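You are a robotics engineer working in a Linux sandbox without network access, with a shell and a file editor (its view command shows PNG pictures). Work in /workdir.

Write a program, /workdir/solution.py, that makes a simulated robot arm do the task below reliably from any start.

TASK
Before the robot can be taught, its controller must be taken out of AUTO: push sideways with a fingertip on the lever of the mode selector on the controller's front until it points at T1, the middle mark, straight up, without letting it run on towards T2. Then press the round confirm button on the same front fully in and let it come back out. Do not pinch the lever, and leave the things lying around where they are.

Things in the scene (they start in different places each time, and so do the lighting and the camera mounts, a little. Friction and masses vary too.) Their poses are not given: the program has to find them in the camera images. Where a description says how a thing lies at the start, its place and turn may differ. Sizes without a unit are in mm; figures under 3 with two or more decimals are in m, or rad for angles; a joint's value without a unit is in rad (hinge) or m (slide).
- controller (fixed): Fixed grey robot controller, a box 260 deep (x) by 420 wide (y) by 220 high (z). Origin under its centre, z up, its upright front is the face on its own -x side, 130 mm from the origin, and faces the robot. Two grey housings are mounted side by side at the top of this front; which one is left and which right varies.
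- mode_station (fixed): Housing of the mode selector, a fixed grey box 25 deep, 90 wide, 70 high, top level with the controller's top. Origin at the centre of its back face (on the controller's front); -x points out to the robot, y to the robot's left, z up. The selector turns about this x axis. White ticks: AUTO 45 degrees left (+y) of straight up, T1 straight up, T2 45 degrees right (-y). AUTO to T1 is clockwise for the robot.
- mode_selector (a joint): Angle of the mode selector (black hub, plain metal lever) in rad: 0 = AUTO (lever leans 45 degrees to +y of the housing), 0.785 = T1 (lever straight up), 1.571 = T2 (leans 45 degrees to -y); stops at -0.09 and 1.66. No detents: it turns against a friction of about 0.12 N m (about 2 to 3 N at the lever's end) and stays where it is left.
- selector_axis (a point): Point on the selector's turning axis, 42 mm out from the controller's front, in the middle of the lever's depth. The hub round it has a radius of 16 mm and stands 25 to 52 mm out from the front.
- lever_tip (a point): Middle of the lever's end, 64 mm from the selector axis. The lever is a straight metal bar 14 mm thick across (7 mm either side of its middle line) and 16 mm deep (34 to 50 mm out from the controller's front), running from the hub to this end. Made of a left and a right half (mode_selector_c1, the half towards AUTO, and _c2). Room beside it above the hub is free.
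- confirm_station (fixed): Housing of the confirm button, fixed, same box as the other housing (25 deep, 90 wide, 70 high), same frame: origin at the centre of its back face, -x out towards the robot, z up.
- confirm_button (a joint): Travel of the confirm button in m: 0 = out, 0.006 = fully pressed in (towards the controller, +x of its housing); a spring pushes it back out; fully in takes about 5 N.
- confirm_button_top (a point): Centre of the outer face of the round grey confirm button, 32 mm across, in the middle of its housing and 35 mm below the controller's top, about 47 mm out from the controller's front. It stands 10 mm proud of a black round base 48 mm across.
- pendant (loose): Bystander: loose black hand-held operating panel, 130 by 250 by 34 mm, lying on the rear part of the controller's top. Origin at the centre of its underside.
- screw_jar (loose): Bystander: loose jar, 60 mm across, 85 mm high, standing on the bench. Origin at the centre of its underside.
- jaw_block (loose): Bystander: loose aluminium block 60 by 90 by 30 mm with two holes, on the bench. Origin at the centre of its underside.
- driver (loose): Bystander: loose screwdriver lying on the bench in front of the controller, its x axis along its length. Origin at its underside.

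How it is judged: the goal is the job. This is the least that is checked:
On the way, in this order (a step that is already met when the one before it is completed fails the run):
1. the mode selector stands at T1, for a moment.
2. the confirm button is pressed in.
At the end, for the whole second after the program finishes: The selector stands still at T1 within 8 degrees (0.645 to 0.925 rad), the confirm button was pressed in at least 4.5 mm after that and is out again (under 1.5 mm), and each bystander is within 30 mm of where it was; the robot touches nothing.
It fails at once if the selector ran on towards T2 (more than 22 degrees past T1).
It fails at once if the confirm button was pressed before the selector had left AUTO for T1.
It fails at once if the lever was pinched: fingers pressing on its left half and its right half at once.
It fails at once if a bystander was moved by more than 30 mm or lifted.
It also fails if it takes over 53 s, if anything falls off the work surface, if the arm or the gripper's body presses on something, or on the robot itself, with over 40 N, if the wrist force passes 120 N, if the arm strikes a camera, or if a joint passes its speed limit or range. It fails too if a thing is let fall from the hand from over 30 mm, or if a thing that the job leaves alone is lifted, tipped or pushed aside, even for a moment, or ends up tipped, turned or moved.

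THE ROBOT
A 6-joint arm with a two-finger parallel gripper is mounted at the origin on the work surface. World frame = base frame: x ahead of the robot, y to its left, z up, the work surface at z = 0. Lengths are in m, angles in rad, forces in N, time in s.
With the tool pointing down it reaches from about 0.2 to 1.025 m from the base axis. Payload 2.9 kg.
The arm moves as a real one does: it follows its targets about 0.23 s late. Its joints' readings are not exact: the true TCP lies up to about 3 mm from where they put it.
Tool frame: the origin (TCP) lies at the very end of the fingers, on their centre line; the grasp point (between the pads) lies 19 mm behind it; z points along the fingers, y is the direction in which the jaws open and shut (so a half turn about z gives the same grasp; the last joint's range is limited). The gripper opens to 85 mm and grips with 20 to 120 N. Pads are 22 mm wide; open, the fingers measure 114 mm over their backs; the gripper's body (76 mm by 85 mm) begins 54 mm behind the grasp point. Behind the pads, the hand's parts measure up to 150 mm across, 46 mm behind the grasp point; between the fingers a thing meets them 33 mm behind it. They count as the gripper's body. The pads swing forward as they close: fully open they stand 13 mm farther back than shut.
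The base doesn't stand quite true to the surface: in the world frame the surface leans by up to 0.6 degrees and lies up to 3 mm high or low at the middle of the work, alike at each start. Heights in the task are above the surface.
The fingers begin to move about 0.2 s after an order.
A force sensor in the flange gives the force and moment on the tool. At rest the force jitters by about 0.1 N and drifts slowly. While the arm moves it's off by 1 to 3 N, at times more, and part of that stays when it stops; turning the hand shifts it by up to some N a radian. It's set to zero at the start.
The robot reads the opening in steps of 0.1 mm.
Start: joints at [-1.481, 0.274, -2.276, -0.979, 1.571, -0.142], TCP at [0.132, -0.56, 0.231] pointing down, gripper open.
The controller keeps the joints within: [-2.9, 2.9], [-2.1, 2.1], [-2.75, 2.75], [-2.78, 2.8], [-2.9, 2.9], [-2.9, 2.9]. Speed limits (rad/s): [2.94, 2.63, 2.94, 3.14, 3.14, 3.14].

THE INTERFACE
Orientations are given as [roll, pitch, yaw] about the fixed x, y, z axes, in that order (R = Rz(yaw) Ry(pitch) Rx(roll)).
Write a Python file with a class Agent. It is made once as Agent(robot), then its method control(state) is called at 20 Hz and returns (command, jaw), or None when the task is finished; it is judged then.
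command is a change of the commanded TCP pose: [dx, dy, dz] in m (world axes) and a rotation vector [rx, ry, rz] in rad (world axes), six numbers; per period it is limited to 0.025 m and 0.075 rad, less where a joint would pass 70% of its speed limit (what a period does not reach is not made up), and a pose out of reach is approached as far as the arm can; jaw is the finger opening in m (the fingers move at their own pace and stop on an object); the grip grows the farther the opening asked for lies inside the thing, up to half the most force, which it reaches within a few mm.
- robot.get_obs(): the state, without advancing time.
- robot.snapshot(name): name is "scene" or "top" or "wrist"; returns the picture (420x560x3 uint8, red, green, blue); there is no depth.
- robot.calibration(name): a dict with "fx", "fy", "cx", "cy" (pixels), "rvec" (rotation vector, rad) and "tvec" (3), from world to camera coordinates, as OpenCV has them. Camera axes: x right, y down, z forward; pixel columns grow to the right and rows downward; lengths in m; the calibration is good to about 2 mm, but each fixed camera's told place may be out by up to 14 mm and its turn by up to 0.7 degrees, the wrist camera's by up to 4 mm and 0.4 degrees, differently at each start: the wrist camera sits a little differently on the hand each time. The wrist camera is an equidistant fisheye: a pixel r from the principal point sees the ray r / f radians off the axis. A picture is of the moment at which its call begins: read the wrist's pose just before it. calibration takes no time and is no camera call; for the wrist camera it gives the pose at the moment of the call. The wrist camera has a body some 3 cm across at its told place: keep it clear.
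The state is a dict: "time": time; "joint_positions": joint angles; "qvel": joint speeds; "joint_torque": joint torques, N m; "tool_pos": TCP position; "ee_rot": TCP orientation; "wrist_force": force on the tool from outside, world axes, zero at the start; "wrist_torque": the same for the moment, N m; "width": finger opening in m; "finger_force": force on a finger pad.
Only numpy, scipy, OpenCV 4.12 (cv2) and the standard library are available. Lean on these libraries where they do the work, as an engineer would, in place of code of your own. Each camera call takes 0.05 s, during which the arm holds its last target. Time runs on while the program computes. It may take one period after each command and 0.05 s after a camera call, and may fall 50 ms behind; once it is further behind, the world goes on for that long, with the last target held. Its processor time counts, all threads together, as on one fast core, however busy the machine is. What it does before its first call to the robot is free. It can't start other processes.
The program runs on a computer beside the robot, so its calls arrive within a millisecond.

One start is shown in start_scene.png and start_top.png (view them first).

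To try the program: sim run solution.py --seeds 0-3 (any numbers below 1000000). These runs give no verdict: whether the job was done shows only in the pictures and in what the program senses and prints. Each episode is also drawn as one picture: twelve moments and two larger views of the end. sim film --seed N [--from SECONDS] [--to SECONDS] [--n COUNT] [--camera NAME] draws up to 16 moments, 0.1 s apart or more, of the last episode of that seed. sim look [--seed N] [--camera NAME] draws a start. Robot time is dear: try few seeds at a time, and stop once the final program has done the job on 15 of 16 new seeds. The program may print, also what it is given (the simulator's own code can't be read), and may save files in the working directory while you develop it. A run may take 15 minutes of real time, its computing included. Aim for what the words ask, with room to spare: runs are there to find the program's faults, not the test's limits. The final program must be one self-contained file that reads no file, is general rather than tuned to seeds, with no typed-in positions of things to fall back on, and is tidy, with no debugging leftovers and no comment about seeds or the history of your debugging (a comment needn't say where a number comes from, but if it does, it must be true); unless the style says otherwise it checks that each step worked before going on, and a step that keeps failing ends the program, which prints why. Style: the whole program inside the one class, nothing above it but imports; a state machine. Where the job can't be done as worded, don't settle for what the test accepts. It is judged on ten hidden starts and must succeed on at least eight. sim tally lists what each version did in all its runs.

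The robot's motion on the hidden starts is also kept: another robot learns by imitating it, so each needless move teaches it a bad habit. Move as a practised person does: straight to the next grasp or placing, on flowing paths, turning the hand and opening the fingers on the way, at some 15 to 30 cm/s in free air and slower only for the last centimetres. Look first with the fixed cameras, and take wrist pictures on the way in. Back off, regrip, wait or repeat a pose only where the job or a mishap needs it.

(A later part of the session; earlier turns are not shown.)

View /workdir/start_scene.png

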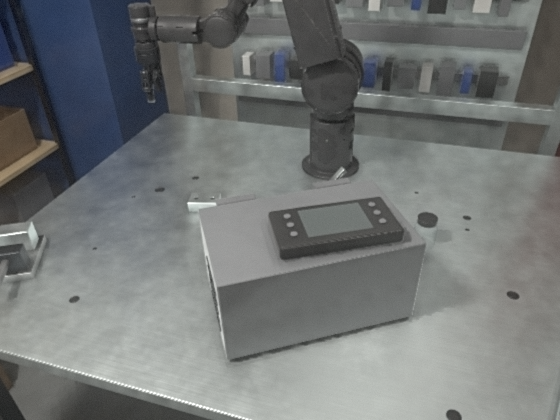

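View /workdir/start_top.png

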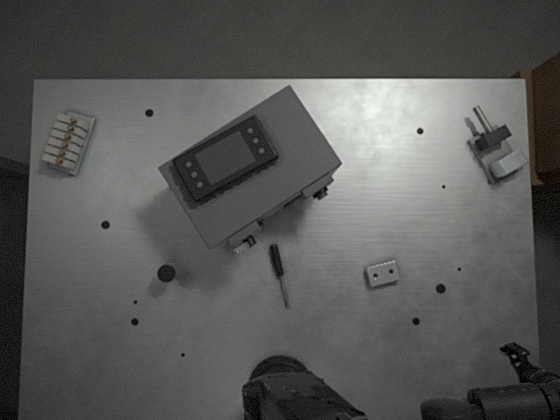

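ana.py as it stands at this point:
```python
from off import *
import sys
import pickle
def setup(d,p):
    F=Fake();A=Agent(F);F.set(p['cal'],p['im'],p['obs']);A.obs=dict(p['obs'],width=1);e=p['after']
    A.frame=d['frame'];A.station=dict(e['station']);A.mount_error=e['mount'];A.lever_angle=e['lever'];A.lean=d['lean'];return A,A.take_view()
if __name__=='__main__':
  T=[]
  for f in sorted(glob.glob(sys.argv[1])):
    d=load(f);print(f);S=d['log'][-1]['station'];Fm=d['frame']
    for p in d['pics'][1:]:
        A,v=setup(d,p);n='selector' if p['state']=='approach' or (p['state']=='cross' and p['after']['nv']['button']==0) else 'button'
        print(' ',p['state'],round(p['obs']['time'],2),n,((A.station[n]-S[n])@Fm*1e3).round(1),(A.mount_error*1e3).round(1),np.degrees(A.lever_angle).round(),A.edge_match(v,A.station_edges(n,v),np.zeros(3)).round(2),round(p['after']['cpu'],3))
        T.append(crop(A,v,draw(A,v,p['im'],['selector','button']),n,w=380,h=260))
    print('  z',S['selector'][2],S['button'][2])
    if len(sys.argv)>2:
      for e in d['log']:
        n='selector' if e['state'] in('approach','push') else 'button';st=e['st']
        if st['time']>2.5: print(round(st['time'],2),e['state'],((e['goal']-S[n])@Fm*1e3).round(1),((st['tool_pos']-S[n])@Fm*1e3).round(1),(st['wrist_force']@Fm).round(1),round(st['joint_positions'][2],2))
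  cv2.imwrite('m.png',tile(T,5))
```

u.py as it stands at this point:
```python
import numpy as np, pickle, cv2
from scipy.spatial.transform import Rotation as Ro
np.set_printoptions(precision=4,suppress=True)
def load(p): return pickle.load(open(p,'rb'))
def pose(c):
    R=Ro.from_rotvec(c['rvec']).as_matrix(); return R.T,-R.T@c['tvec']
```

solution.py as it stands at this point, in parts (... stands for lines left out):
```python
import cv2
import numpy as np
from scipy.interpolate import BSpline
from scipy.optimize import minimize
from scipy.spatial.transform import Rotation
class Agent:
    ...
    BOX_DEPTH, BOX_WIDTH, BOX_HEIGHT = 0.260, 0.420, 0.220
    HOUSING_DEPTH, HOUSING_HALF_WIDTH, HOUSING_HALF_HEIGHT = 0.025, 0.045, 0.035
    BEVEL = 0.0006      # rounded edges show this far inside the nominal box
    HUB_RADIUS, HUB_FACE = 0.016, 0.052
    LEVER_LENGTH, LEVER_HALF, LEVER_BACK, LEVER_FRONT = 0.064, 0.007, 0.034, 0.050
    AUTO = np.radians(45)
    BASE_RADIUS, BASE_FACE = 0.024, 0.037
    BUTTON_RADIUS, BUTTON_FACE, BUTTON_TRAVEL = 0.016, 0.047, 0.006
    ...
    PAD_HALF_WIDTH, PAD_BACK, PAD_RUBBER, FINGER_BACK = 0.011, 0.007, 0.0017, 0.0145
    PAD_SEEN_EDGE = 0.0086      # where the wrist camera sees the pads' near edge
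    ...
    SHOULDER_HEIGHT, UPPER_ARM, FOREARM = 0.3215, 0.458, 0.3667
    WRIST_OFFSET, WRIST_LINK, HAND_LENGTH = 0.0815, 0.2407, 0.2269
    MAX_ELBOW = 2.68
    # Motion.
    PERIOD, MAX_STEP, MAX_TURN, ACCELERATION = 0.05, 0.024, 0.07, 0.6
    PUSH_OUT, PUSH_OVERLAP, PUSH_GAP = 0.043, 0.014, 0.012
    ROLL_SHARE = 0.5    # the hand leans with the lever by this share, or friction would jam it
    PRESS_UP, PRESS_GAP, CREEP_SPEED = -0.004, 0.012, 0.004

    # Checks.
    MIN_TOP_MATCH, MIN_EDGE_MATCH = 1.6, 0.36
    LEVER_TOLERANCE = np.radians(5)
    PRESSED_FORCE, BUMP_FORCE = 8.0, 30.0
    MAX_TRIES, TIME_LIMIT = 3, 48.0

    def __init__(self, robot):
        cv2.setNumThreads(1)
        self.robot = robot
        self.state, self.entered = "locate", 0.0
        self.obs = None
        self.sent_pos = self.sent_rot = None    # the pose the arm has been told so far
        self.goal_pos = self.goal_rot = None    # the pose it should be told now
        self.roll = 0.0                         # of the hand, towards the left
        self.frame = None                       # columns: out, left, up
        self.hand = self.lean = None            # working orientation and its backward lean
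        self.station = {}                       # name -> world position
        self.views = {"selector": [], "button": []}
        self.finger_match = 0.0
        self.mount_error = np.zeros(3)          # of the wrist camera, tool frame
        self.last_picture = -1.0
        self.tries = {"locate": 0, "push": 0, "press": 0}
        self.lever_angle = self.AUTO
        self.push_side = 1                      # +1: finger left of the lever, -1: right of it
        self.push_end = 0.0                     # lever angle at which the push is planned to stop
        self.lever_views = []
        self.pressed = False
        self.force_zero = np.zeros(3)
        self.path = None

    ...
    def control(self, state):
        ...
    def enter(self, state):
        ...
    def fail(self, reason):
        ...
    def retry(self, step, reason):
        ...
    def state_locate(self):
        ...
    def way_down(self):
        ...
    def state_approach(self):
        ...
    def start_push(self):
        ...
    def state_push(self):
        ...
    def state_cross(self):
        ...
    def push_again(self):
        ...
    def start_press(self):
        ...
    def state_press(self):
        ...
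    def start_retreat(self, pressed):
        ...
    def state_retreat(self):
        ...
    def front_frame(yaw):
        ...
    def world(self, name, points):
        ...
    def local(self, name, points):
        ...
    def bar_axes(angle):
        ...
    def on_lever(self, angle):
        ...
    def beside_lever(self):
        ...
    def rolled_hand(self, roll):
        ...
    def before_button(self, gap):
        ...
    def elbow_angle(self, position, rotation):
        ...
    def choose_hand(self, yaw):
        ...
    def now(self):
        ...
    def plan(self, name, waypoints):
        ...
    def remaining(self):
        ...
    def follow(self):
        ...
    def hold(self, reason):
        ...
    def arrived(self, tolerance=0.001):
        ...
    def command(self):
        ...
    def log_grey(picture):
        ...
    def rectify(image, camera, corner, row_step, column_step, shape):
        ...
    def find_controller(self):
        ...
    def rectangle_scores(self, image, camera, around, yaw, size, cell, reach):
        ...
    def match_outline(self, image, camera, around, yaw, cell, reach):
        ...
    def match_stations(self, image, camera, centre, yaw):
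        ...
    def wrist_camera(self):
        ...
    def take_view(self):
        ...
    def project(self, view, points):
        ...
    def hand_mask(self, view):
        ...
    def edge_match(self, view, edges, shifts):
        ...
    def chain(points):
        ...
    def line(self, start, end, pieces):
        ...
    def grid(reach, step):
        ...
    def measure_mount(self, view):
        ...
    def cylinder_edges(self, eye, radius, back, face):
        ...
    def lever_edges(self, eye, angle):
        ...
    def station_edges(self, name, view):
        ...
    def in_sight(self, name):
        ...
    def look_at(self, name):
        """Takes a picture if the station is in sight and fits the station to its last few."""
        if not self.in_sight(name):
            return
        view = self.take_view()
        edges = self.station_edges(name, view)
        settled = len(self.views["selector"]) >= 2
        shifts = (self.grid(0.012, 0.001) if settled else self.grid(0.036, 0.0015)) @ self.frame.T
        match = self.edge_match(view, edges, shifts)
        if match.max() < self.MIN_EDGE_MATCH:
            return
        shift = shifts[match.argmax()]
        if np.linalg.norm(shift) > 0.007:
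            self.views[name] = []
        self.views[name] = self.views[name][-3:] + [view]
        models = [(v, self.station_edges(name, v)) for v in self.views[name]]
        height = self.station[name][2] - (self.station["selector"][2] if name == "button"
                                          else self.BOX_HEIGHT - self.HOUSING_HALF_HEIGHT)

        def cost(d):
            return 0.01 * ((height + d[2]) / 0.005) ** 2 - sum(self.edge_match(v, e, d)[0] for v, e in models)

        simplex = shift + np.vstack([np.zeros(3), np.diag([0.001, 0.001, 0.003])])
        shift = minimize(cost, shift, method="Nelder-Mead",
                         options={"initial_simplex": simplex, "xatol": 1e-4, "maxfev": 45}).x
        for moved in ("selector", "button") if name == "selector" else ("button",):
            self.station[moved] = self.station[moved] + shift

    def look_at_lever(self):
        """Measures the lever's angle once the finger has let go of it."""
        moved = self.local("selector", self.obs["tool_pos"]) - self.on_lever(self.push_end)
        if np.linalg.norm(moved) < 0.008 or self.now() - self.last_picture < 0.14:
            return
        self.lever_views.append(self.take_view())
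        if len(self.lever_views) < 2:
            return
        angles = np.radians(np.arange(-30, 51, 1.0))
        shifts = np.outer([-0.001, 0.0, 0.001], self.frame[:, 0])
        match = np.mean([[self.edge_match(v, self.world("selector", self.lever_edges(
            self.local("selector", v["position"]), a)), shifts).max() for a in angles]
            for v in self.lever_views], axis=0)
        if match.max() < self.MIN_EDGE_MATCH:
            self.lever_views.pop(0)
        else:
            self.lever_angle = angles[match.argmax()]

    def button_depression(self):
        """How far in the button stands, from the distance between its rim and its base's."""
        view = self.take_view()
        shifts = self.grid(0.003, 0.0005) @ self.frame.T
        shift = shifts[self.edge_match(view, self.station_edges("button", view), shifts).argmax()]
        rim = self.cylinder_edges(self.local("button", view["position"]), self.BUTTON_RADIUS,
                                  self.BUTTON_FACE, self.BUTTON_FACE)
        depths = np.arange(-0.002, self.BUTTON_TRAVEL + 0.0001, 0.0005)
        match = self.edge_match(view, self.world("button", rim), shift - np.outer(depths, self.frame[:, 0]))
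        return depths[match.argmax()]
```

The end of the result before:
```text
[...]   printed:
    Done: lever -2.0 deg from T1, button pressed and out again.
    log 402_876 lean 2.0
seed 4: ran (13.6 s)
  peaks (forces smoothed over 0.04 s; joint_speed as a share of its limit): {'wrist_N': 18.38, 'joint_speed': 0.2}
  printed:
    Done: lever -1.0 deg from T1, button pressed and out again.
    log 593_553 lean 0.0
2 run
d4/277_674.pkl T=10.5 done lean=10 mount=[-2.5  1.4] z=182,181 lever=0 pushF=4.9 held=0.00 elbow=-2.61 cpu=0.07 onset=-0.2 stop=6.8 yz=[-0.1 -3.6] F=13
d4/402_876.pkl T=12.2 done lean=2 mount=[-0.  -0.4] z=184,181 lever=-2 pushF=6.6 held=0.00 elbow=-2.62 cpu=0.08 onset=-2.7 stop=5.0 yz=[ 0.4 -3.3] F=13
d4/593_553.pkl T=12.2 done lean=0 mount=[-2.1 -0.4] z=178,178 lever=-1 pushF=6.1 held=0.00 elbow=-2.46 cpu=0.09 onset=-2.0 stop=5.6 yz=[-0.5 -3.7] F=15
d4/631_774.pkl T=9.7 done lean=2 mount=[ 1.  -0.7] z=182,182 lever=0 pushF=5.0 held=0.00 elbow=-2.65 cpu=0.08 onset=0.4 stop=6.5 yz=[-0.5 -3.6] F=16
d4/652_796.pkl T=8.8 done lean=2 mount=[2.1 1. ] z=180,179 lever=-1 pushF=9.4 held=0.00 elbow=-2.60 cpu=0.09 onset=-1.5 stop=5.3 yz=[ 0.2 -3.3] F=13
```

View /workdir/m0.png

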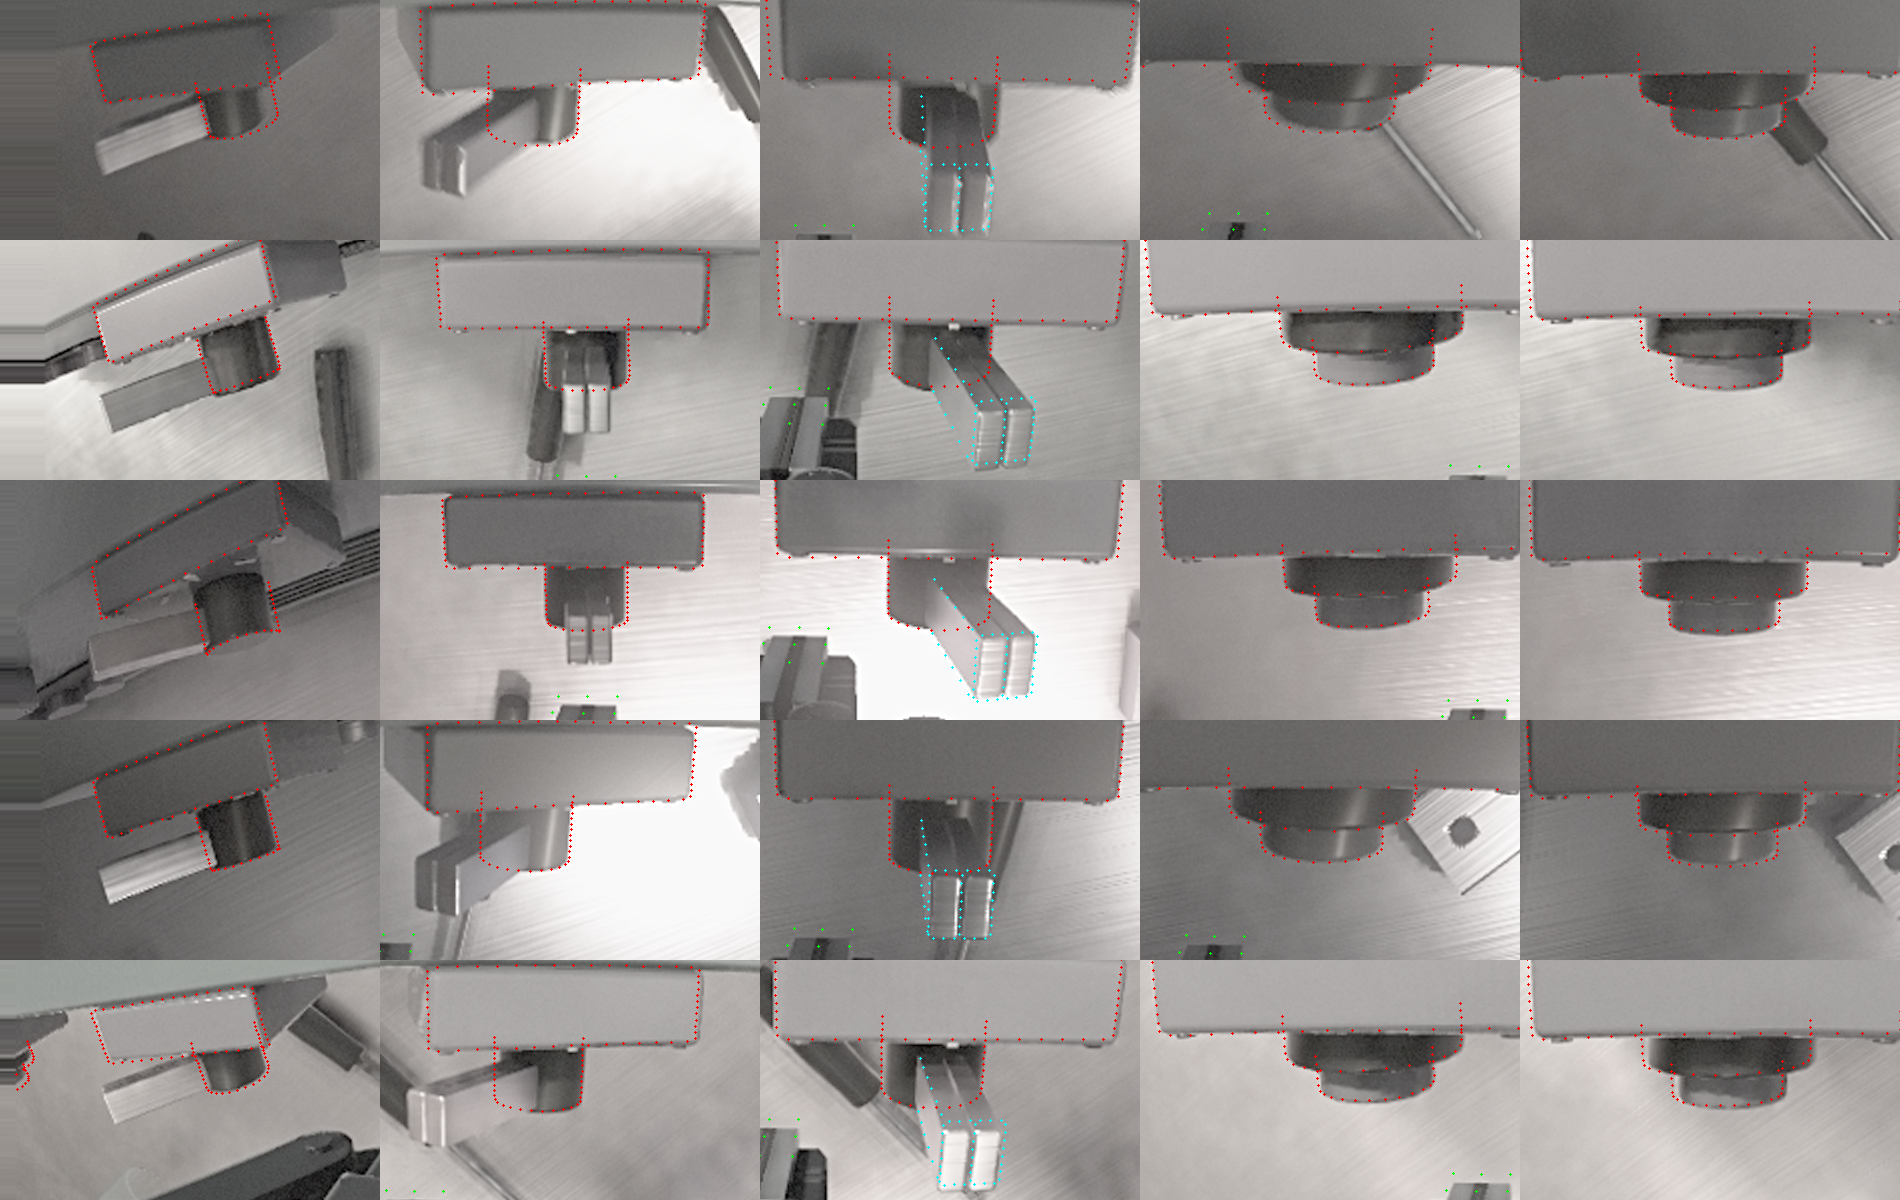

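```bash
cd /workdir; sim run dev.py --seeds 5 | grep -v drawn
cat > marg.py <<'E'
from ana import *
for f in sorted(glob.glob(sys.argv[1])):
    d=load(f);o=[];m={'selector':[],'button':[]};prev=None
    for p in d['pics'][1:]:
        A,v=setup(d,p);n='selector' if p['state']=='approach' else 'button'
        if p['state']=='cross' and p['after']['nv']['button']==0:
            an=np.arange(-30,51);s=np.array([A.edge_match(v,A.world('selector',A.lever_edges(A.local('selector',v['position']),a)),np.outer([-.001,0,.001],A.frame[:,0])).max() for a in np.radians(an)])
            k=s.argmax();o.append(f"{an[k]}:{s[k]:.2f}/{s[abs(an-an[k])>3].max():.2f}")
        else: m[n].append(A.edge_match(v,A.station_edges(n,v),np.zeros(3))[0])
        if p['state']=='retreat': A.last_picture=-1;dep=A.button_depression()
    print(f,o,[(len(x),round(min(x),2)) for x in m.values()],'dep',round(dep*1e3,1))
E
python3 marg.py 'd[34]/*'
python3 -c "
from u import *
for f in ('d4/652_796.pkl','d4/631_774.pkl'):
  L=load(f)['log'];t=np.array([e['st']['time'] for e in L]);P=np.array([e['st']['tool_pos'] for e in L])
  v=np.linalg.norm(np.diff(P,axis=0),axis=1)/np.diff(t)
  print(' '.join(f\"{L[i]['state'][:2]}{v[i]*100:.0f}\" for i in range(0,len(v),2)))
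"
```

```text
seed 5: ran (14.6 s, 0.05 s of it while the program computed)
  peaks (forces smoothed over 0.04 s; joint_speed as a share of its limit): {'wrist_N': 20.63, 'joint_speed': 0.23}
  printed:
    Done: lever +0.0 deg from T1, button pressed and out again.
    log 491_539 lean 0.0
1 run
d3/571_710.pkl ['0:0.56/0.38', '0:0.51/0.42'] [(6, np.float32(0.47)), (5, np.float32(0.43))] dep 0.5
d3/589_386.pkl ['1:0.40/0.24', '-1:0.41/0.31'] [(5, np.float32(0.52)), (4, np.float32(0.45))] dep 0.0
d3/659_461.pkl ['0:0.49/0.34', '0:0.50/0.34'] [(6, np.float32(0.53)), (4, np.float32(0.47))] dep 0.0
d3/712_710.pkl ['1:0.44/0.30', '1:0.51/0.37'] [(6, np.float32(0.49)), (5, np.float32(0.46))] dep 0.0
d4/277_674.pkl ['1:0.48/0.34', '0:0.45/0.38'] [(6, np.float32(0.44)), (5, np.float32(0.5))] dep 0.0
d4/402_876.pkl ['-9:0.37/0.24', '-9:0.38/0.32', '-2:0.32/0.27', '-2:0.51/0.48'] [(12, np.float32(0.49)), (4, np.float32(0.49))] dep 0.0
d4/491_539.pkl ['10:0.49/0.36', '9:0.57/0.40', '0:0.57/0.42', '0:0.49/0.43'] [(10, np.float32(0.61)), (5, np.float32(0.47))] dep 0.5
d4/593_553.pkl ['-10:0.38/0.27', '-9:0.49/0.31', '-1:0.40/0.31', '-1:0.57/0.42'] [(12, np.float32(0.48)), (4, np.float32(0.55))] dep -0.5
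d4/631_774.pkl ['0:0.45/0.40', '0:0.49/0.42'] [(6, np.float32(0.53)), (5, np.float32(0.48))] dep 0.0
d4/652_796.pkl ['-1:0.39/0.31', '0:0.48/0.38'] [(6, np.float32(0.47)), (4, np.float32(0.42))] dep -0.5
ap0 ap0 ap1 ap7 ap14 ap20 ap24 ap28 ap29 ap29 ap30 ap29 ap29 ap29 ap29 ap28 ap28 ap28 ap27 ap26 ap26 ap25 ap24 ap23 ap25 ap21 ap20 ap18 ap15 ap13 ap13 ap11 pu9 pu7 pu2 pu2 pu6 pu6 pu6 pu5 pu5 pu4 pu4 pu4 pu4 pu4 pu3 pu3 pu2 cr0 cr1 cr3 cr8 cr11 cr13 cr16 cr17 cr18 cr18 cr17 pr12 pr6 pr3 pr3 pr4 pr4 pr3 pr1 pr1 pr1 pr0 pr0 re0 re0 re0 re4 re8 re12 re14 re13 re10
ap0 ap0 ap1 ap7 ap14 ap20 ap24 ap28 ap29 ap30 ap29 ap29 ap29 ap29 ap29 ap28 ap28 ap27 ap27 ap26 ap26 ap25 ap22 ap25 ap23 ap21 ap20 ap17 ap15 ap13 ap10 ap9 pu9 pu6 pu1 pu5 pu5 pu6 pu6 pu5 pu4 pu4 pu4 pu4 pu4 pu3 pu4 pu3 pu1 pu0 cr1 cr0 cr1 cr6 cr10 cr9 cr14 cr18 cr19 cr20 cr21 cr21 cr20 cr19 cr19 cr16 pr12 pr7 pr5 pr4 pr6 pr5 pr3 pr1 pr1 pr1 pr0 pr0 pr0 pr0 pr0 re0 re0 re0 re6 re9 re11 re13 re13 re11 re5
```

```bash
cd /workdir; python3 - <<'E'
s=open('solution.py').read()
def R(a,b):
    global s
    assert s.count(a)==1,a
    s=s.replace(a,b)
R('MIN_TOP_MATCH, MIN_EDGE_MATCH = 1.6, 0.36','MIN_TOP_MATCH, MIN_STATION_MATCH, MIN_LEVER_MATCH = 1.6, 0.34, 0.28')
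R('''        if match.max() < self.MIN_EDGE_MATCH:
            return''','''        if match.max() < self.MIN_STATION_MATCH:
            return''')
R('MIN_EDGE_MATCH','MIN_LEVER_MATCH')
R('''        shifts = np.outer([-0.001, 0.0, 0.001], self.frame[:, 0])
        match = np.mean([[self.edge_match(v, self.world("selector", self.lever_edges(
            self.local("selector", v["position"]), a)), shifts).max() for a in angles]
            for v in self.lever_views], axis=0)
''','''        match = np.array([self.lever_match(angle) for angle in angles])
''')
R('''    def button_depression(self):''','''    def lever_match(self, angle):
        """How well the lever at `angle` fits its pictures, with a little slack in depth and height."""
        slack = self.grid(0.002, 0.001)[:, [0, 2, 1]] @ self.frame.T
        matches = []
        for view in self.lever_views:
            edges = self.lever_edges(self.local("selector", view["position"]), angle)
            matches.append(self.edge_match(view, self.world("selector", edges), slack))
        return np.mean(matches, axis=0).max()

    def button_depression(self):''')
R('''        self.hand = self.lean = None            # working orientation and its backward lean''','''        self.hand = self.lean = None            # working orientation; its lean over the controller''')
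open('solution.py','w').write(s)
E
python3 - <<'E'
from ana import *
for f in sorted(glob.glob('d[34]/*')):
    d=load(f);c=[p for p in d['pics'] if p['state']=='cross' and p['after']['nv']['button']==0];o=[]
    for i in range(0,len(c),2):
        _,v0=setup(d,c[i]);A,v1=setup(d,c[i+1]);A.lever_views=[v0,v1];an=np.arange(-30,51);t=time.process_time()
        s=np.array([A.lever_match(a) for a in np.radians(an)]);k=s.argmax();o.append(f"{an[k]}:{s[k]:.2f}/{s[abs(an-an[k])>3].max():.2f} {time.process_time()-t:.2f}s")
    print(o)
E
cat solution.py
```

```text
['0:0.56/0.40 0.10s']
['1:0.40/0.28 0.10s']
['0:0.50/0.36 0.10s']
['0:0.50/0.33 0.06s']
['0:0.42/0.35 0.07s']
['-9:0.40/0.30 0.08s', '-1:0.43/0.40 0.06s']
['9:0.56/0.38 0.05s', '0:0.57/0.44 0.05s']
['-9:0.44/0.29 0.05s', '-1:0.49/0.37 0.05s']
['0:0.52/0.41 0.05s']
['-1:0.48/0.38 0.05s']
import cv2
import numpy as np
from scipy.interpolate import BSpline
from scipy.optimize import minimize
from scipy.spatial.transform import Rotation


class Agent:
    """Turns the mode selector from AUTO to T1, then presses the confirm button.

    The hand points down with the fingers shut. The top camera finds the controller and tells
    the two housings apart; wrist pictures taken on the move refine each one and check the result.

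    States: locate -> approach -> push -> cross -> press -> retreat -> done (or failed).

    Station coordinates are (out, left, up) from the centre of a housing's back face.
    Lever angles are measured from straight up, positive towards AUTO.
    """

    # The controller and its stations.
    BOX_DEPTH, BOX_WIDTH, BOX_HEIGHT = 0.260, 0.420, 0.220
    HOUSING_DEPTH, HOUSING_HALF_WIDTH, HOUSING_HALF_HEIGHT = 0.025, 0.045, 0.035
    BEVEL = 0.0006      # rounded edges show this far inside the nominal box
    HUB_RADIUS, HUB_FACE = 0.016, 0.052
    LEVER_LENGTH, LEVER_HALF, LEVER_BACK, LEVER_FRONT = 0.064, 0.007, 0.034, 0.050
    AUTO = np.radians(45)
    BASE_RADIUS, BASE_FACE = 0.024, 0.037
    BUTTON_RADIUS, BUTTON_FACE, BUTTON_TRAVEL = 0.016, 0.047, 0.006

    # The shut fingers, from their centre line.
    PAD_HALF_WIDTH, PAD_BACK, PAD_RUBBER, FINGER_BACK = 0.011, 0.007, 0.0017, 0.0145
    PAD_SEEN_EDGE = 0.0086      # where the wrist camera sees the pads' near edge

    # The arm's links, and the elbow angle that plans stay under.
    SHOULDER_HEIGHT, UPPER_ARM, FOREARM = 0.3215, 0.458, 0.3667
    WRIST_OFFSET, WRIST_LINK, HAND_LENGTH = 0.0815, 0.2407, 0.2269
    MAX_ELBOW = 2.68

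    # Motion.
    PERIOD, MAX_STEP, MAX_TURN, ACCELERATION = 0.05, 0.024, 0.07, 0.6
    PUSH_OUT, PUSH_OVERLAP, PUSH_GAP = 0.043, 0.014, 0.012
    ROLL_SHARE = 0.5    # the hand leans with the lever by this share, or friction would jam it
    PRESS_UP, PRESS_GAP, CREEP_SPEED = -0.004, 0.012, 0.004

    # Checks.
    MIN_TOP_MATCH, MIN_STATION_MATCH, MIN_LEVER_MATCH = 1.6, 0.34, 0.28
    LEVER_TOLERANCE = np.radians(5)
    PRESSED_FORCE, BUMP_FORCE = 8.0, 30.0
    MAX_TRIES, TIME_LIMIT = 3, 48.0

    def __init__(self, robot):
        cv2.setNumThreads(1)
        self.robot = robot
        self.state, self.entered = "locate", 0.0
        self.obs = None
        self.sent_pos = self.sent_rot = None    # the pose the arm has been told so far
        self.goal_pos = self.goal_rot = None    # the pose it should be told now
        self.roll = 0.0                         # of the hand, towards the left
        self.frame = None                       # columns: out, left, up
        self.hand = self.lean = None            # working orientation; its lean over the controller
        self.station = {}                       # name -> world position
        self.views = {"selector": [], "button": []}
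        self.finger_match = 0.0
        self.mount_error = np.zeros(3)          # of the wrist camera, tool frame
        self.last_picture = -1.0
        self.tries = {"locate": 0, "push": 0, "press": 0}
        self.lever_angle = self.AUTO
        self.push_side = 1                      # +1: finger left of the lever, -1: right of it
        self.push_end = 0.0                     # lever angle at which the push is planned to stop
        self.lever_views = []
        self.pressed = False
        self.force_zero = np.zeros(3)
        self.path = None

    # ------------------------------------------------------------------ state machine

    def control(self, state):
        self.obs = state
        if self.sent_pos is None:
            self.sent_pos = self.goal_pos = np.array(state["tool_pos"])
            self.sent_rot = self.goal_rot = Rotation.from_euler("xyz", state["ee_rot"])
        if state["time"] > self.TIME_LIMIT:
            self.fail("out of time")
        elif np.linalg.norm(state["wrist_force"]) > self.BUMP_FORCE and self.state in (
                "approach", "push", "cross"):
            self.fail("the hand ran into something")
        else:
            getattr(self, "state_" + self.state)()
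        if self.state in ("done", "failed"):
            return None
        return self.command(), 0.0

    def enter(self, state):
        self.state, self.entered = state, self.now()

    def fail(self, reason):
        print(f"Stopped in state '{self.state}': {reason}.")
        self.state = "failed"

    def retry(self, step, reason):
        """Counts a failed try; True if another is allowed."""
        self.tries[step] += 1
        if self.tries[step] >= self.MAX_TRIES:
            self.fail(reason)
        return self.state != "failed"

    def state_locate(self):
        """Finds both stations with the top camera and sets off for the lever."""
        match, yaw, selector, button = self.find_controller()
        if match < self.MIN_TOP_MATCH:
            self.retry("locate", "the top camera does not show the controller")
            return
        self.frame = self.front_frame(yaw)
        self.station = {"selector": selector, "button": button}
        self.choose_hand(yaw)

        over = self.world("selector", [0.085, 0.0, 0.095])
        middle = (self.goal_pos + over) / 2
        middle[:2] *= max(1.0, 0.46 / np.linalg.norm(middle[:2]))
        middle[2] = over[2] + 0.01
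        self.plan("selector", [(self.local("selector", middle), 0.30),
                               (self.local("selector", over), 0.22)] + self.way_down())
        self.enter("approach")

    def way_down(self):
        """The last waypoints of an approach: along the fingers to the lever's side."""
        beside, roll = self.beside_lever(), self.ROLL_SHARE * self.lever_angle
        above = beside + [0.006, 0.0, 0.0] + 0.065 * np.array([0.0, 0.5 * np.sin(roll), 1.0])
        return [(above, 0.15, 0.8 * roll), (beside, 0.08, roll)]

    def state_approach(self):
        """Swings to the lever's left, and comes down only once the wrist camera has found it."""
        if self.remaining() > 0.3:
            self.look_at("selector")
        closing_in = self.remaining() < 0.85
        if closing_in and len(self.views["selector"]) < 2:
            self.hold("the wrist camera does not show the selector")
        elif self.follow():
            self.start_push()

    def start_push(self):
        angles = np.linspace(self.lever_angle, self.push_end, 7)
        speeds = np.linspace(0.055, 0.03, len(angles))
        self.plan("selector", [(self.on_lever(angle), speed, self.ROLL_SHARE * angle)
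                               for angle, speed in zip(angles, speeds)])
        self.enter("push")

    def state_push(self):
        """Carries the lever's end along its arc with the back of one finger."""
        if not (self.follow() and self.arrived()):
            return
        here = self.on_lever(self.push_end)
        aside = here + [0.004, self.push_side * 0.014, 0.0]
        before = self.before_button(self.PRESS_GAP)
        to_button = self.local("selector", self.station["button"])
        way = np.sign(to_button[1])
        points = [(aside, 0.10)]
        if way != self.push_side:
            points += [([0.080, aside[1], 0.058], 0.15), ([0.080, way * 0.04, 0.058], 0.22)]
        points = [(point - to_button, speed) for point, speed in points]
        points += [(before + [0.004, -way * 0.05, 0.045], 0.22),
                   (before + [0.004, 0.0, 0.004], 0.12),
                   (before, 0.06)]
        self.plan("button", points)
        self.lever_views = []
        self.enter("cross")

    def state_cross(self):
        """Moves over to the button, checking the lever and refining the button on the way."""
        if len(self.lever_views) < 2:
            self.look_at_lever()
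            if len(self.lever_views) == 2 and abs(self.lever_angle) > self.LEVER_TOLERANCE:
                self.push_again()
                return
        else:
            self.look_at("button")
        closing_in = self.remaining() < 0.45
        if closing_in and len(self.lever_views) < 2:
            self.hold("the wrist camera does not show the lever")
        elif closing_in and not self.views["button"]:
            self.hold("the wrist camera does not show the button")
        elif self.follow():
            self.start_press()

    def push_again(self):
        """Goes back to a lever that stopped off T1, from whichever side it leans to."""
        if not self.retry("push", f"the lever stays {np.degrees(self.lever_angle):.0f} deg off T1"):
            return
        side = 1 if self.lever_angle > 0 else -1
        fell_just_short = side == self.push_side and abs(self.lever_angle) < 0.2
        self.push_end = self.push_end - self.lever_angle if fell_just_short else 0.0
        self.push_side = side
        here = self.local("selector", self.goal_pos)
        self.plan("selector", [([0.075, here[1], 0.100], 0.15)] + self.way_down())
        self.enter("approach")

    def start_press(self):
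        self.force_zero = np.array(self.obs["wrist_force"])
        self.plan("button", [(self.before_button(0.0), 0.04),
                             (self.before_button(-0.0035), 0.012)])
        self.enter("press")

    def state_press(self):
        """Presses until the force shows the button's end stop, well above its spring."""
        force = (self.obs["wrist_force"] - self.force_zero) @ self.frame[:, 0]
        depth = self.before_button(0.0)[0] - self.local("button", self.obs["tool_pos"])[0]
        if force > self.PRESSED_FORCE:
            self.start_retreat(pressed=abs(depth - self.BUTTON_TRAVEL) < 0.004)
        elif depth > self.BUTTON_TRAVEL + 0.008:
            self.start_retreat(pressed=False)
        elif self.remaining() > 0:
            self.follow()
        else:
            self.goal_pos = self.goal_pos - self.frame[:, 0] * self.CREEP_SPEED * self.PERIOD

    def start_retreat(self, pressed):
        self.pressed = pressed
        clear = self.before_button(self.PRESS_GAP + 0.004)
        self.plan("button", [(self.before_button(0.0), 0.10), (clear, 0.12),
                             (clear + [0.008, 0.0, 0.055], 0.18)])
        self.enter("retreat")

    def state_retreat(self):
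        """Lets the button out, lifts clear and sees that it has come back."""
        if not (self.follow() and self.arrived(0.008)):
            return
        if not self.pressed:
            if self.retry("press", "the button's end stop was not felt where it should be"):
                self.views["button"] = []
                before = self.before_button(self.PRESS_GAP)
                self.plan("button", [(before + [0.004, 0.0, 0.004], 0.08), (before, 0.06)])
                self.enter("cross")
        elif self.button_depression() < self.BUTTON_TRAVEL / 2:
            print(f"Done: lever {np.degrees(self.lever_angle):+.1f} deg from T1, "
                  "button pressed and out again.")
            self.enter("done")
        elif self.now() - self.entered > self.path["time"][-1] + 2.0:
            self.fail("the button has not come back out")

    # ------------------------------------------------------------------ geometry

    @staticmethod
    def front_frame(yaw):
        c, s = np.cos(yaw), np.sin(yaw)
        return np.array([[-c, -s, 0.0], [-s, c, 0.0], [0.0, 0.0, 1.0]])

    def world(self, name, points):
        return self.station[name] + np.asarray(points) @ self.frame.T

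    def local(self, name, points):
        return (np.asarray(points) - self.station[name]) @ self.frame

    @staticmethod
    def bar_axes(angle):
        """Unit vectors along, and to the left of, a bar that leans by `angle`."""
        s, c = np.sin(angle), np.cos(angle)
        return np.array([0.0, s, c]), np.array([0.0, c, -s])

    def on_lever(self, angle):
        """TCP position at which the finger's back touches the corner of the lever's end."""
        along, across = self.bar_axes(angle)
        corner = along * self.LEVER_LENGTH + across * self.push_side * self.LEVER_HALF
        along, across = self.bar_axes(self.ROLL_SHARE * angle)
        return (corner + across * self.push_side * self.FINGER_BACK - along * self.PUSH_OVERLAP
                + [self.PUSH_OUT, 0.0, 0.0])

    def beside_lever(self):
        across = self.bar_axes(self.lever_angle)[1]
        return self.on_lever(self.lever_angle) + across * self.push_side * self.PUSH_GAP

    def rolled_hand(self, roll):
        return Rotation.from_rotvec(self.frame[:, 0] * roll) * self.hand

    def before_button(self, gap):
        """TCP position at which the pads' edge is `gap` in front of the button's face."""
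        reach = self.PAD_HALF_WIDTH + (self.BUTTON_RADIUS - self.PRESS_UP) * np.tan(self.lean)
        return np.array([self.BUTTON_FACE + reach + gap, 0.0, self.PRESS_UP])

    def elbow_angle(self, position, rotation):
        fingers = rotation.apply([0.0, 0.0, 1.0])
        wrist = position - self.HAND_LENGTH * fingers
        turn = np.arctan2(wrist[1], wrist[0]) - np.arcsin(self.WRIST_OFFSET / np.hypot(*wrist[:2]))
        axis = np.array([-np.sin(turn), np.cos(turn), 0.0])
        link = np.cross(fingers, axis)
        span = (wrist - self.WRIST_LINK * link / np.linalg.norm(link) - self.WRIST_OFFSET * axis
                - [0.0, 0.0, self.SHOULDER_HEIGHT])
        cosine = (span @ span - self.UPPER_ARM ** 2 - self.FOREARM ** 2) / (
            2 * self.UPPER_ARM * self.FOREARM)
        return np.arccos(np.clip(cosine, -1.0, 1.0))

    def choose_hand(self, yaw):
        """Upright and square to the front; leaning a little if the elbow would fold too far."""
        spots = [(self.world("button", [0.090, 0.0, self.PRESS_UP]), 0.0),
                 (self.world("selector", [0.100, 0.0, 0.058]), 0.0),
                 (self.world("selector", self.beside_lever() + [0.015, 0.0, 0.0]),
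                  self.ROLL_SHARE * self.AUTO)]
        for self.lean in np.radians(np.arange(0, 11, 2)):
            self.hand = Rotation.from_euler("xyz", [np.pi, self.lean, yaw])
            if all(self.elbow_angle(spot, self.rolled_hand(roll)) < self.MAX_ELBOW
                   for spot, roll in spots):
                break

    # ------------------------------------------------------------------ motion

    def now(self):
        return self.robot.get_obs()["time"]

    def plan(self, name, waypoints):
        """A smooth timed path from the present goal past waypoints.

        Each waypoint is (station point, speed) or (station point, speed, roll of the hand).
        """
        rows = [np.r_[self.goal_pos, waypoints[0][1], self.roll]]
        rows += [np.r_[self.world(name, point), speed, sum(roll)] for point, speed, *roll in waypoints]
        knots = np.r_[0, 0, np.linspace(0, 1, len(rows) - 1), 1, 1]
        curve = BSpline(knots, np.array(rows), 2)(np.linspace(0, 1, 200))
< truncated lines 327-381 >
...---------------------------- top camera

    @staticmethod
    def log_grey(picture):
        return cv2.GaussianBlur(np.log(picture.mean(axis=2, dtype=np.float32) + 8), (0, 0), 0.7)

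    @staticmethod
    def rectify(image, camera, corner, row_step, column_step, shape):
        """Resamples a pinhole picture on a grid lying in a plane of the world."""
        rotation = cv2.Rodrigues(camera["rvec"])[0]
        lens = np.array([[camera["fx"], 0, camera["cx"]], [0, camera["fy"], camera["cy"]], [0, 0, 1]])
        homography = lens @ np.column_stack(
            [rotation @ column_step, rotation @ row_step, rotation @ corner + camera["tvec"]])
        return cv2.warpPerspective(image, homography, shape[::-1], borderMode=cv2.BORDER_REPLICATE,
                                   flags=cv2.INTER_LINEAR | cv2.WARP_INVERSE_MAP)

    def find_controller(self):
        """The likeliest outlines of the top, decided between by the stations along their front."""
        camera = self.robot.calibration("top")
        image = self.log_grey(self.robot.snapshot("top"))
        outlines = []
        for yaw in np.radians(np.arange(-60, 61, 2.5)):
            # Only where a front at this yaw would face the robot and be within its reach.
            ahead = [0.0, 0.0, self.BOX_HEIGHT] - 0.75 * self.front_frame(yaw)[:, 0]
            outlines.append(self.match_outline(image, camera, ahead, yaw, 0.004, (0.28, 0.40)))
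        results = []
        for _, yaw, centre in sorted(outlines, key=lambda o: -o[0])[:8]:
            edges, yaw, centre = max(
                (self.match_outline(image, camera, centre, yaw + turn, 0.002, (0.012, 0.012))
                 for turn in np.radians(np.arange(-2, 2.1, 0.5))), key=lambda o: o[0])
            match, selector, button = self.match_stations(image, camera, centre, yaw)
            results.append((edges + match, yaw, selector, button))
        return max(results, key=lambda r: r[0])

    def rectangle_scores(self, image, camera, around, yaw, size, cell, reach):
        """For each place near `around`: has a level rectangle there edges on all four sides? 0 to 1."""
        out, left, _ = self.front_frame(yaw).T * cell
        n, m, rows, columns = (round(d / cell) for d in (*reach, size[0] / 2, size[1] / 2))
        flat = self.rectify(image, camera, around - out * (n + rows) - left * (m + columns),
                            out, left, (2 * (n + rows) + 1, 2 * (m + columns) + 1))
        long = np.abs(cv2.blur(cv2.Sobel(flat, -1, 0, 1, ksize=1), (9, 1)))
        short = np.abs(cv2.blur(cv2.Sobel(flat, -1, 1, 0, ksize=1), (1, 9)))
        long = cv2.blur(long / (long + 0.05), (2 * columns + 1, 1))[:, columns:-columns]
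        short = cv2.blur(short / (short + 0.05), (1, 2 * rows + 1))[rows:-rows]
        score = long[:-2 * rows] * long[2 * rows:] * short[:, :-2 * columns] * short[:, 2 * columns:]
        return np.sqrt(np.sqrt(np.abs(score)))

    def match_outline(self, image, camera, around, yaw, cell, reach):
        """Best place, at one yaw, for the controller's top."""
        scores = self.rectangle_scores(image, camera, around, yaw, (self.BOX_DEPTH, self.BOX_WIDTH),
                                       cell, reach)
        best = np.array(np.unravel_index(scores.argmax(), scores.shape))
        offset = cell * (best - np.array(scores.shape) // 2)
        return scores.max(), yaw, around + self.front_frame(yaw)[:, :2] @ offset

    def match_stations(self, image, camera, centre, yaw):
        """Matches the hub and the button, each on its housing, one to each half of the front."""
        cell = 0.002
        o, y = np.meshgrid(np.arange(0.021, 0.060, cell), np.arange(-0.035, 0.036, cell), indexing="ij")
        proud = o > self.HOUSING_DEPTH
        hub = np.select([(o > self.LEVER_BACK) & (o < self.LEVER_FRONT) & (y > 0.004),
                         proud & (o < self.HUB_FACE) & (abs(y) < self.HUB_RADIUS)], [-0.5, -1.0])
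        button = np.select([proud & (o < self.BASE_FACE) & (abs(y) < self.BASE_RADIUS),
                            proud & (o < self.BUTTON_FACE) & (abs(y) < self.BUTTON_RADIUS)], [-1.0, -0.45])
        out, left, up = self.front_frame(yaw).T
        front = centre + out * self.BOX_DEPTH / 2 - up * self.HOUSING_HALF_HEIGHT
        places = np.arange(-0.170, 0.171, cell)
        strip = self.rectify(image, camera, front + out * (o[0, 0] - 4 * cell) + up * 0.005
                             + left * (places[0] + y[0, 0]), out * cell, left * cell,
                             (o.shape[0] + 8, o.shape[1] + len(places) - 1))
        hub, button = (cv2.matchTemplate(strip, cv2.GaussianBlur(np.float32(shape), (0, 0), 1),
                                         cv2.TM_CCOEFF_NORMED).max(axis=0) for shape in (hub, button))
        housing = self.rectangle_scores(
            image, camera, centre + out * (self.BOX_DEPTH + self.HOUSING_DEPTH) / 2, yaw,
            (self.HOUSING_DEPTH, 2 * self.HOUSING_HALF_WIDTH), cell, (0.006, places[-1])).max(axis=0)
        hub, button = hub + housing, button + housing
        apart = (np.outer(places, places) < 0) & (
            abs(places[:, None] - places) > 2 * self.HOUSING_HALF_WIDTH)
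        pairs = np.where(apart, (hub[:, None] + button) / 2, -1.0)
        i, j = np.unravel_index(pairs.argmax(), pairs.shape)
        return pairs[i, j], front + left * places[i], front + left * places[j]

    # ------------------------------------------------------------------ wrist camera

    def wrist_camera(self):
        """The wrist camera's told pose and lens, and the tool's pose, at this moment."""
        told, obs = self.robot.calibration("wrist"), self.robot.get_obs()
        rotation = cv2.Rodrigues(told["rvec"])[0]
        return {"rotation": rotation, "position": -rotation.T @ told["tvec"],
                "focal": np.float32([told["fx"], told["fy"]]),
                "centre": np.float32([told["cx"], told["cy"]]),
                "tool": Rotation.from_euler("xyz", obs["ee_rot"]).as_matrix(), "tcp": obs["tool_pos"]}

    def take_view(self):
        """A wrist picture as gradients, with the hand blanked out once it has been measured."""
        view = self.wrist_camera()
        self.last_picture = self.now()
        image = self.log_grey(self.robot.snapshot("wrist"))
        view["gradient"] = cv2.merge([cv2.Sobel(image, -1, 1, 0, scale=1 / 8),
                                      cv2.Sobel(image, -1, 0, 1, scale=1 / 8)])
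        self.measure_mount(view)
        view["gradient"][self.hand_mask(view)] = 0
        return view

    def project(self, view, points):
        eye = view["position"] + view["tool"] @ self.mount_error
        rays = np.float32((points - eye).reshape(-1, 3) @ view["rotation"].T).reshape(points.shape)
        x, y, z = np.moveaxis(rays, -1, 0)
        radius = np.sqrt(x * x + y * y) + 1e-9
        scale = np.arctan2(radius, z) / radius
        return np.stack([x * scale, y * scale], axis=-1) * view["focal"] + view["centre"]

    def hand_mask(self, view):
        half = [(0.011, 0.010, 0.003), (0.009, 0.017, -0.003), (0.012, 0.017, -0.035),
                (0.012, 0.040, -0.040), (0.012, 0.080, -0.060), (0.030, 0.060, -0.110)]
        outline = np.array(half + [(x, -y, z) for x, y, z in reversed(half)])
        pixels = self.project(view, view["tcp"] + outline @ view["tool"].T)
        mask = np.zeros(view["gradient"].shape[:2], np.uint8)
        return cv2.fillPoly(mask, [np.int32(pixels)], 1) > 0

    def edge_match(self, view, edges, shifts):
        """How well edges (pairs of world points) lie on the picture's, for each shift; 0 to 1."""
        ends = self.project(view, edges)
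        along = ends[:, 1] - ends[:, 0]
        along /= np.linalg.norm(along, axis=1, keepdims=True) + 1e-9
        pixels = self.project(view, edges.mean(axis=1) + np.reshape(shifts, (-1, 1, 3)))
        gradient = cv2.remap(view["gradient"], pixels, None, cv2.INTER_LINEAR)
        across = abs(gradient[..., 0] * along[:, 1] - gradient[..., 1] * along[:, 0])
        astray = abs(gradient[..., 0] * along[:, 0] + gradient[..., 1] * along[:, 1])
        return (across / (across + astray + 0.04)).mean(axis=1)

    @staticmethod
    def chain(points):
        return np.stack([points[:-1], points[1:]], axis=1)

    def line(self, start, end, pieces):
        return self.chain(np.linspace(start, end, pieces + 1))

    @staticmethod
    def grid(reach, step):
        ticks = np.arange(-reach, reach + step / 2, step)
        return np.array(np.meshgrid(ticks, ticks, [0.0])).reshape(3, -1).T

    def measure_mount(self, view):
        """Finds where the camera really sits on the hand from where it sees the shut pads."""
        if self.obs["width"] > 0.001:
            return
        x = self.PAD_SEEN_EDGE
        edges = [self.line([x, y, -0.001], [x, y, -0.025], 8)
                 for y in (-self.PAD_BACK, -self.PAD_RUBBER, self.PAD_RUBBER, self.PAD_BACK)]
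        edges.append(self.line([x, -self.PAD_BACK, 0.0], [x, self.PAD_BACK, 0.0], 16))
        edges = view["tcp"] + np.concatenate(edges) @ view["tool"].T
        errors = self.grid(0.007, 0.00035)
        self.finger_match += self.edge_match(view, edges, (self.mount_error - errors) @ view["tool"].T)
        self.mount_error = errors[self.finger_match.argmax()]

    def cylinder_edges(self, eye, radius, back, face):
        """Both flanks and the near half of the front rim, as seen from `eye`."""
        spread = np.arccos(radius / np.hypot(eye[1], eye[2]))
        angles = np.arctan2(eye[1], eye[2]) + np.linspace(-spread, spread, 13)
        rim = np.column_stack([np.full(13, face), radius * np.sin(angles), radius * np.cos(angles)])
        pieces = round((face - back) / 0.002)
        return np.concatenate([self.chain(rim)] + [self.line(p, [back, p[1], p[2]], pieces)
                                                   for p in rim[[0, -1]]])

    def lever_edges(self, eye, angle):
        """The end face, and the long edges of the flank that is turned to `eye`."""
        along, side = self.bar_axes(angle)
        side *= np.copysign(self.LEVER_HALF, side @ eye)
        back, front = (along * self.LEVER_LENGTH + [out, 0, 0] for out in (self.LEVER_BACK, self.LEVER_FRONT))
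        edges = [self.line(back + k * side, front + k * side, 8) for k in (-1, 0, 1)]
        for end in (back, front):
            edges += [self.line(end - side, end + side, 6), self.line(end + side, end + side - 0.045 * along, 6)]
        return np.concatenate(edges)

    def station_edges(self, name, view):
        eye = self.local(name, view["position"])
        d = self.HOUSING_DEPTH
        w, h = self.HOUSING_HALF_WIDTH - self.BEVEL, self.HOUSING_HALF_HEIGHT - self.BEVEL
        edges = [self.line([out, -w, h], [out, w, h], 15) for out in (0.0, d)]
        edges += [self.line([0.0, y, h], [d, y, h], 12) for y in (-w, w)]
        if name == "selector":
            edges += [self.cylinder_edges(eye, self.HUB_RADIUS, d + 0.003, self.HUB_FACE)]
        else:
            edges += [self.cylinder_edges(eye, self.BASE_RADIUS, d, self.BASE_FACE),
                      self.cylinder_edges(eye, self.BUTTON_RADIUS, self.BASE_FACE, self.BUTTON_FACE)]
        return self.world(name, np.concatenate(edges))

    def in_sight(self, name):
        """True if the station is well inside the wrist picture and the last one is not too recent."""
        camera = self.wrist_camera()
        offset = self.project(camera, self.world(name, [0.03, 0.0, 0.02])) - camera["centre"]
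        return (abs(offset[0]) < 200 and -160 < offset[1] < 45
                and self.now() - self.last_picture > 0.19)

    def look_at(self, name):
        """Takes a picture if the station is in sight and fits the station to its last few."""
        if not self.in_sight(name):
            return
        view = self.take_view()
        edges = self.station_edges(name, view)
        settled = len(self.views["selector"]) >= 2
        shifts = (self.grid(0.012, 0.001) if settled else self.grid(0.036, 0.0015)) @ self.frame.T
        match = self.edge_match(view, edges, shifts)
        if match.max() < self.MIN_STATION_MATCH:
            return
        shift = shifts[match.argmax()]
        if np.linalg.norm(shift) > 0.007:
            self.views[name] = []
        self.views[name] = self.views[name][-3:] + [view]
        models = [(v, self.station_edges(name, v)) for v in self.views[name]]
        height = self.station[name][2] - (self.station["selector"][2] if name == "button"
                                          else self.BOX_HEIGHT - self.HOUSING_HALF_HEIGHT)

        def cost(d):
            return 0.01 * ((height + d[2]) / 0.005) ** 2 - sum(self.edge_match(v, e, d)[0] for v, e in models)

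        simplex = shift + np.vstack([np.zeros(3), np.diag([0.001, 0.001, 0.003])])
        shift = minimize(cost, shift, method="Nelder-Mead",
                         options={"initial_simplex": simplex, "xatol": 1e-4, "maxfev": 45}).x
        for moved in ("selector", "button") if name == "selector" else ("button",):
            self.station[moved] = self.station[moved] + shift

    def look_at_lever(self):
        """Measures the lever's angle once the finger has let go of it."""
        moved = self.local("selector", self.obs["tool_pos"]) - self.on_lever(self.push_end)
        if np.linalg.norm(moved) < 0.008 or self.now() - self.last_picture < 0.14:
            return
        self.lever_views.append(self.take_view())
        if len(self.lever_views) < 2:
            return
        angles = np.radians(np.arange(-30, 51, 1.0))
        match = np.array([self.lever_match(angle) for angle in angles])
        if match.max() < self.MIN_LEVER_MATCH:
            self.lever_views.pop(0)
        else:
            self.lever_angle = angles[match.argmax()]

    def lever_match(self, angle):
        """How well the lever at `angle` fits its pictures, with a little slack in depth and height."""
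        slack = self.grid(0.002, 0.001)[:, [0, 2, 1]] @ self.frame.T
        matches = []
        for view in self.lever_views:
            edges = self.lever_edges(self.local("selector", view["position"]), angle)
            matches.append(self.edge_match(view, self.world("selector", edges), slack))
        return np.mean(matches, axis=0).max()

    def button_depression(self):
        """How far in the button stands, from the distance between its rim and its base's."""
        view = self.take_view()
        shifts = self.grid(0.003, 0.0005) @ self.frame.T
        shift = shifts[self.edge_match(view, self.station_edges("button", view), shifts).argmax()]
        rim = self.cylinder_edges(self.local("button", view["position"]), self.BUTTON_RADIUS,
                                  self.BUTTON_FACE, self.BUTTON_FACE)
        depths = np.arange(-0.002, self.BUTTON_TRAVEL + 0.0001, 0.0005)
        match = self.edge_match(view, self.world("button", rim), shift - np.outer(depths, self.frame[:, 0]))
        return depths[match.argmax()]
```

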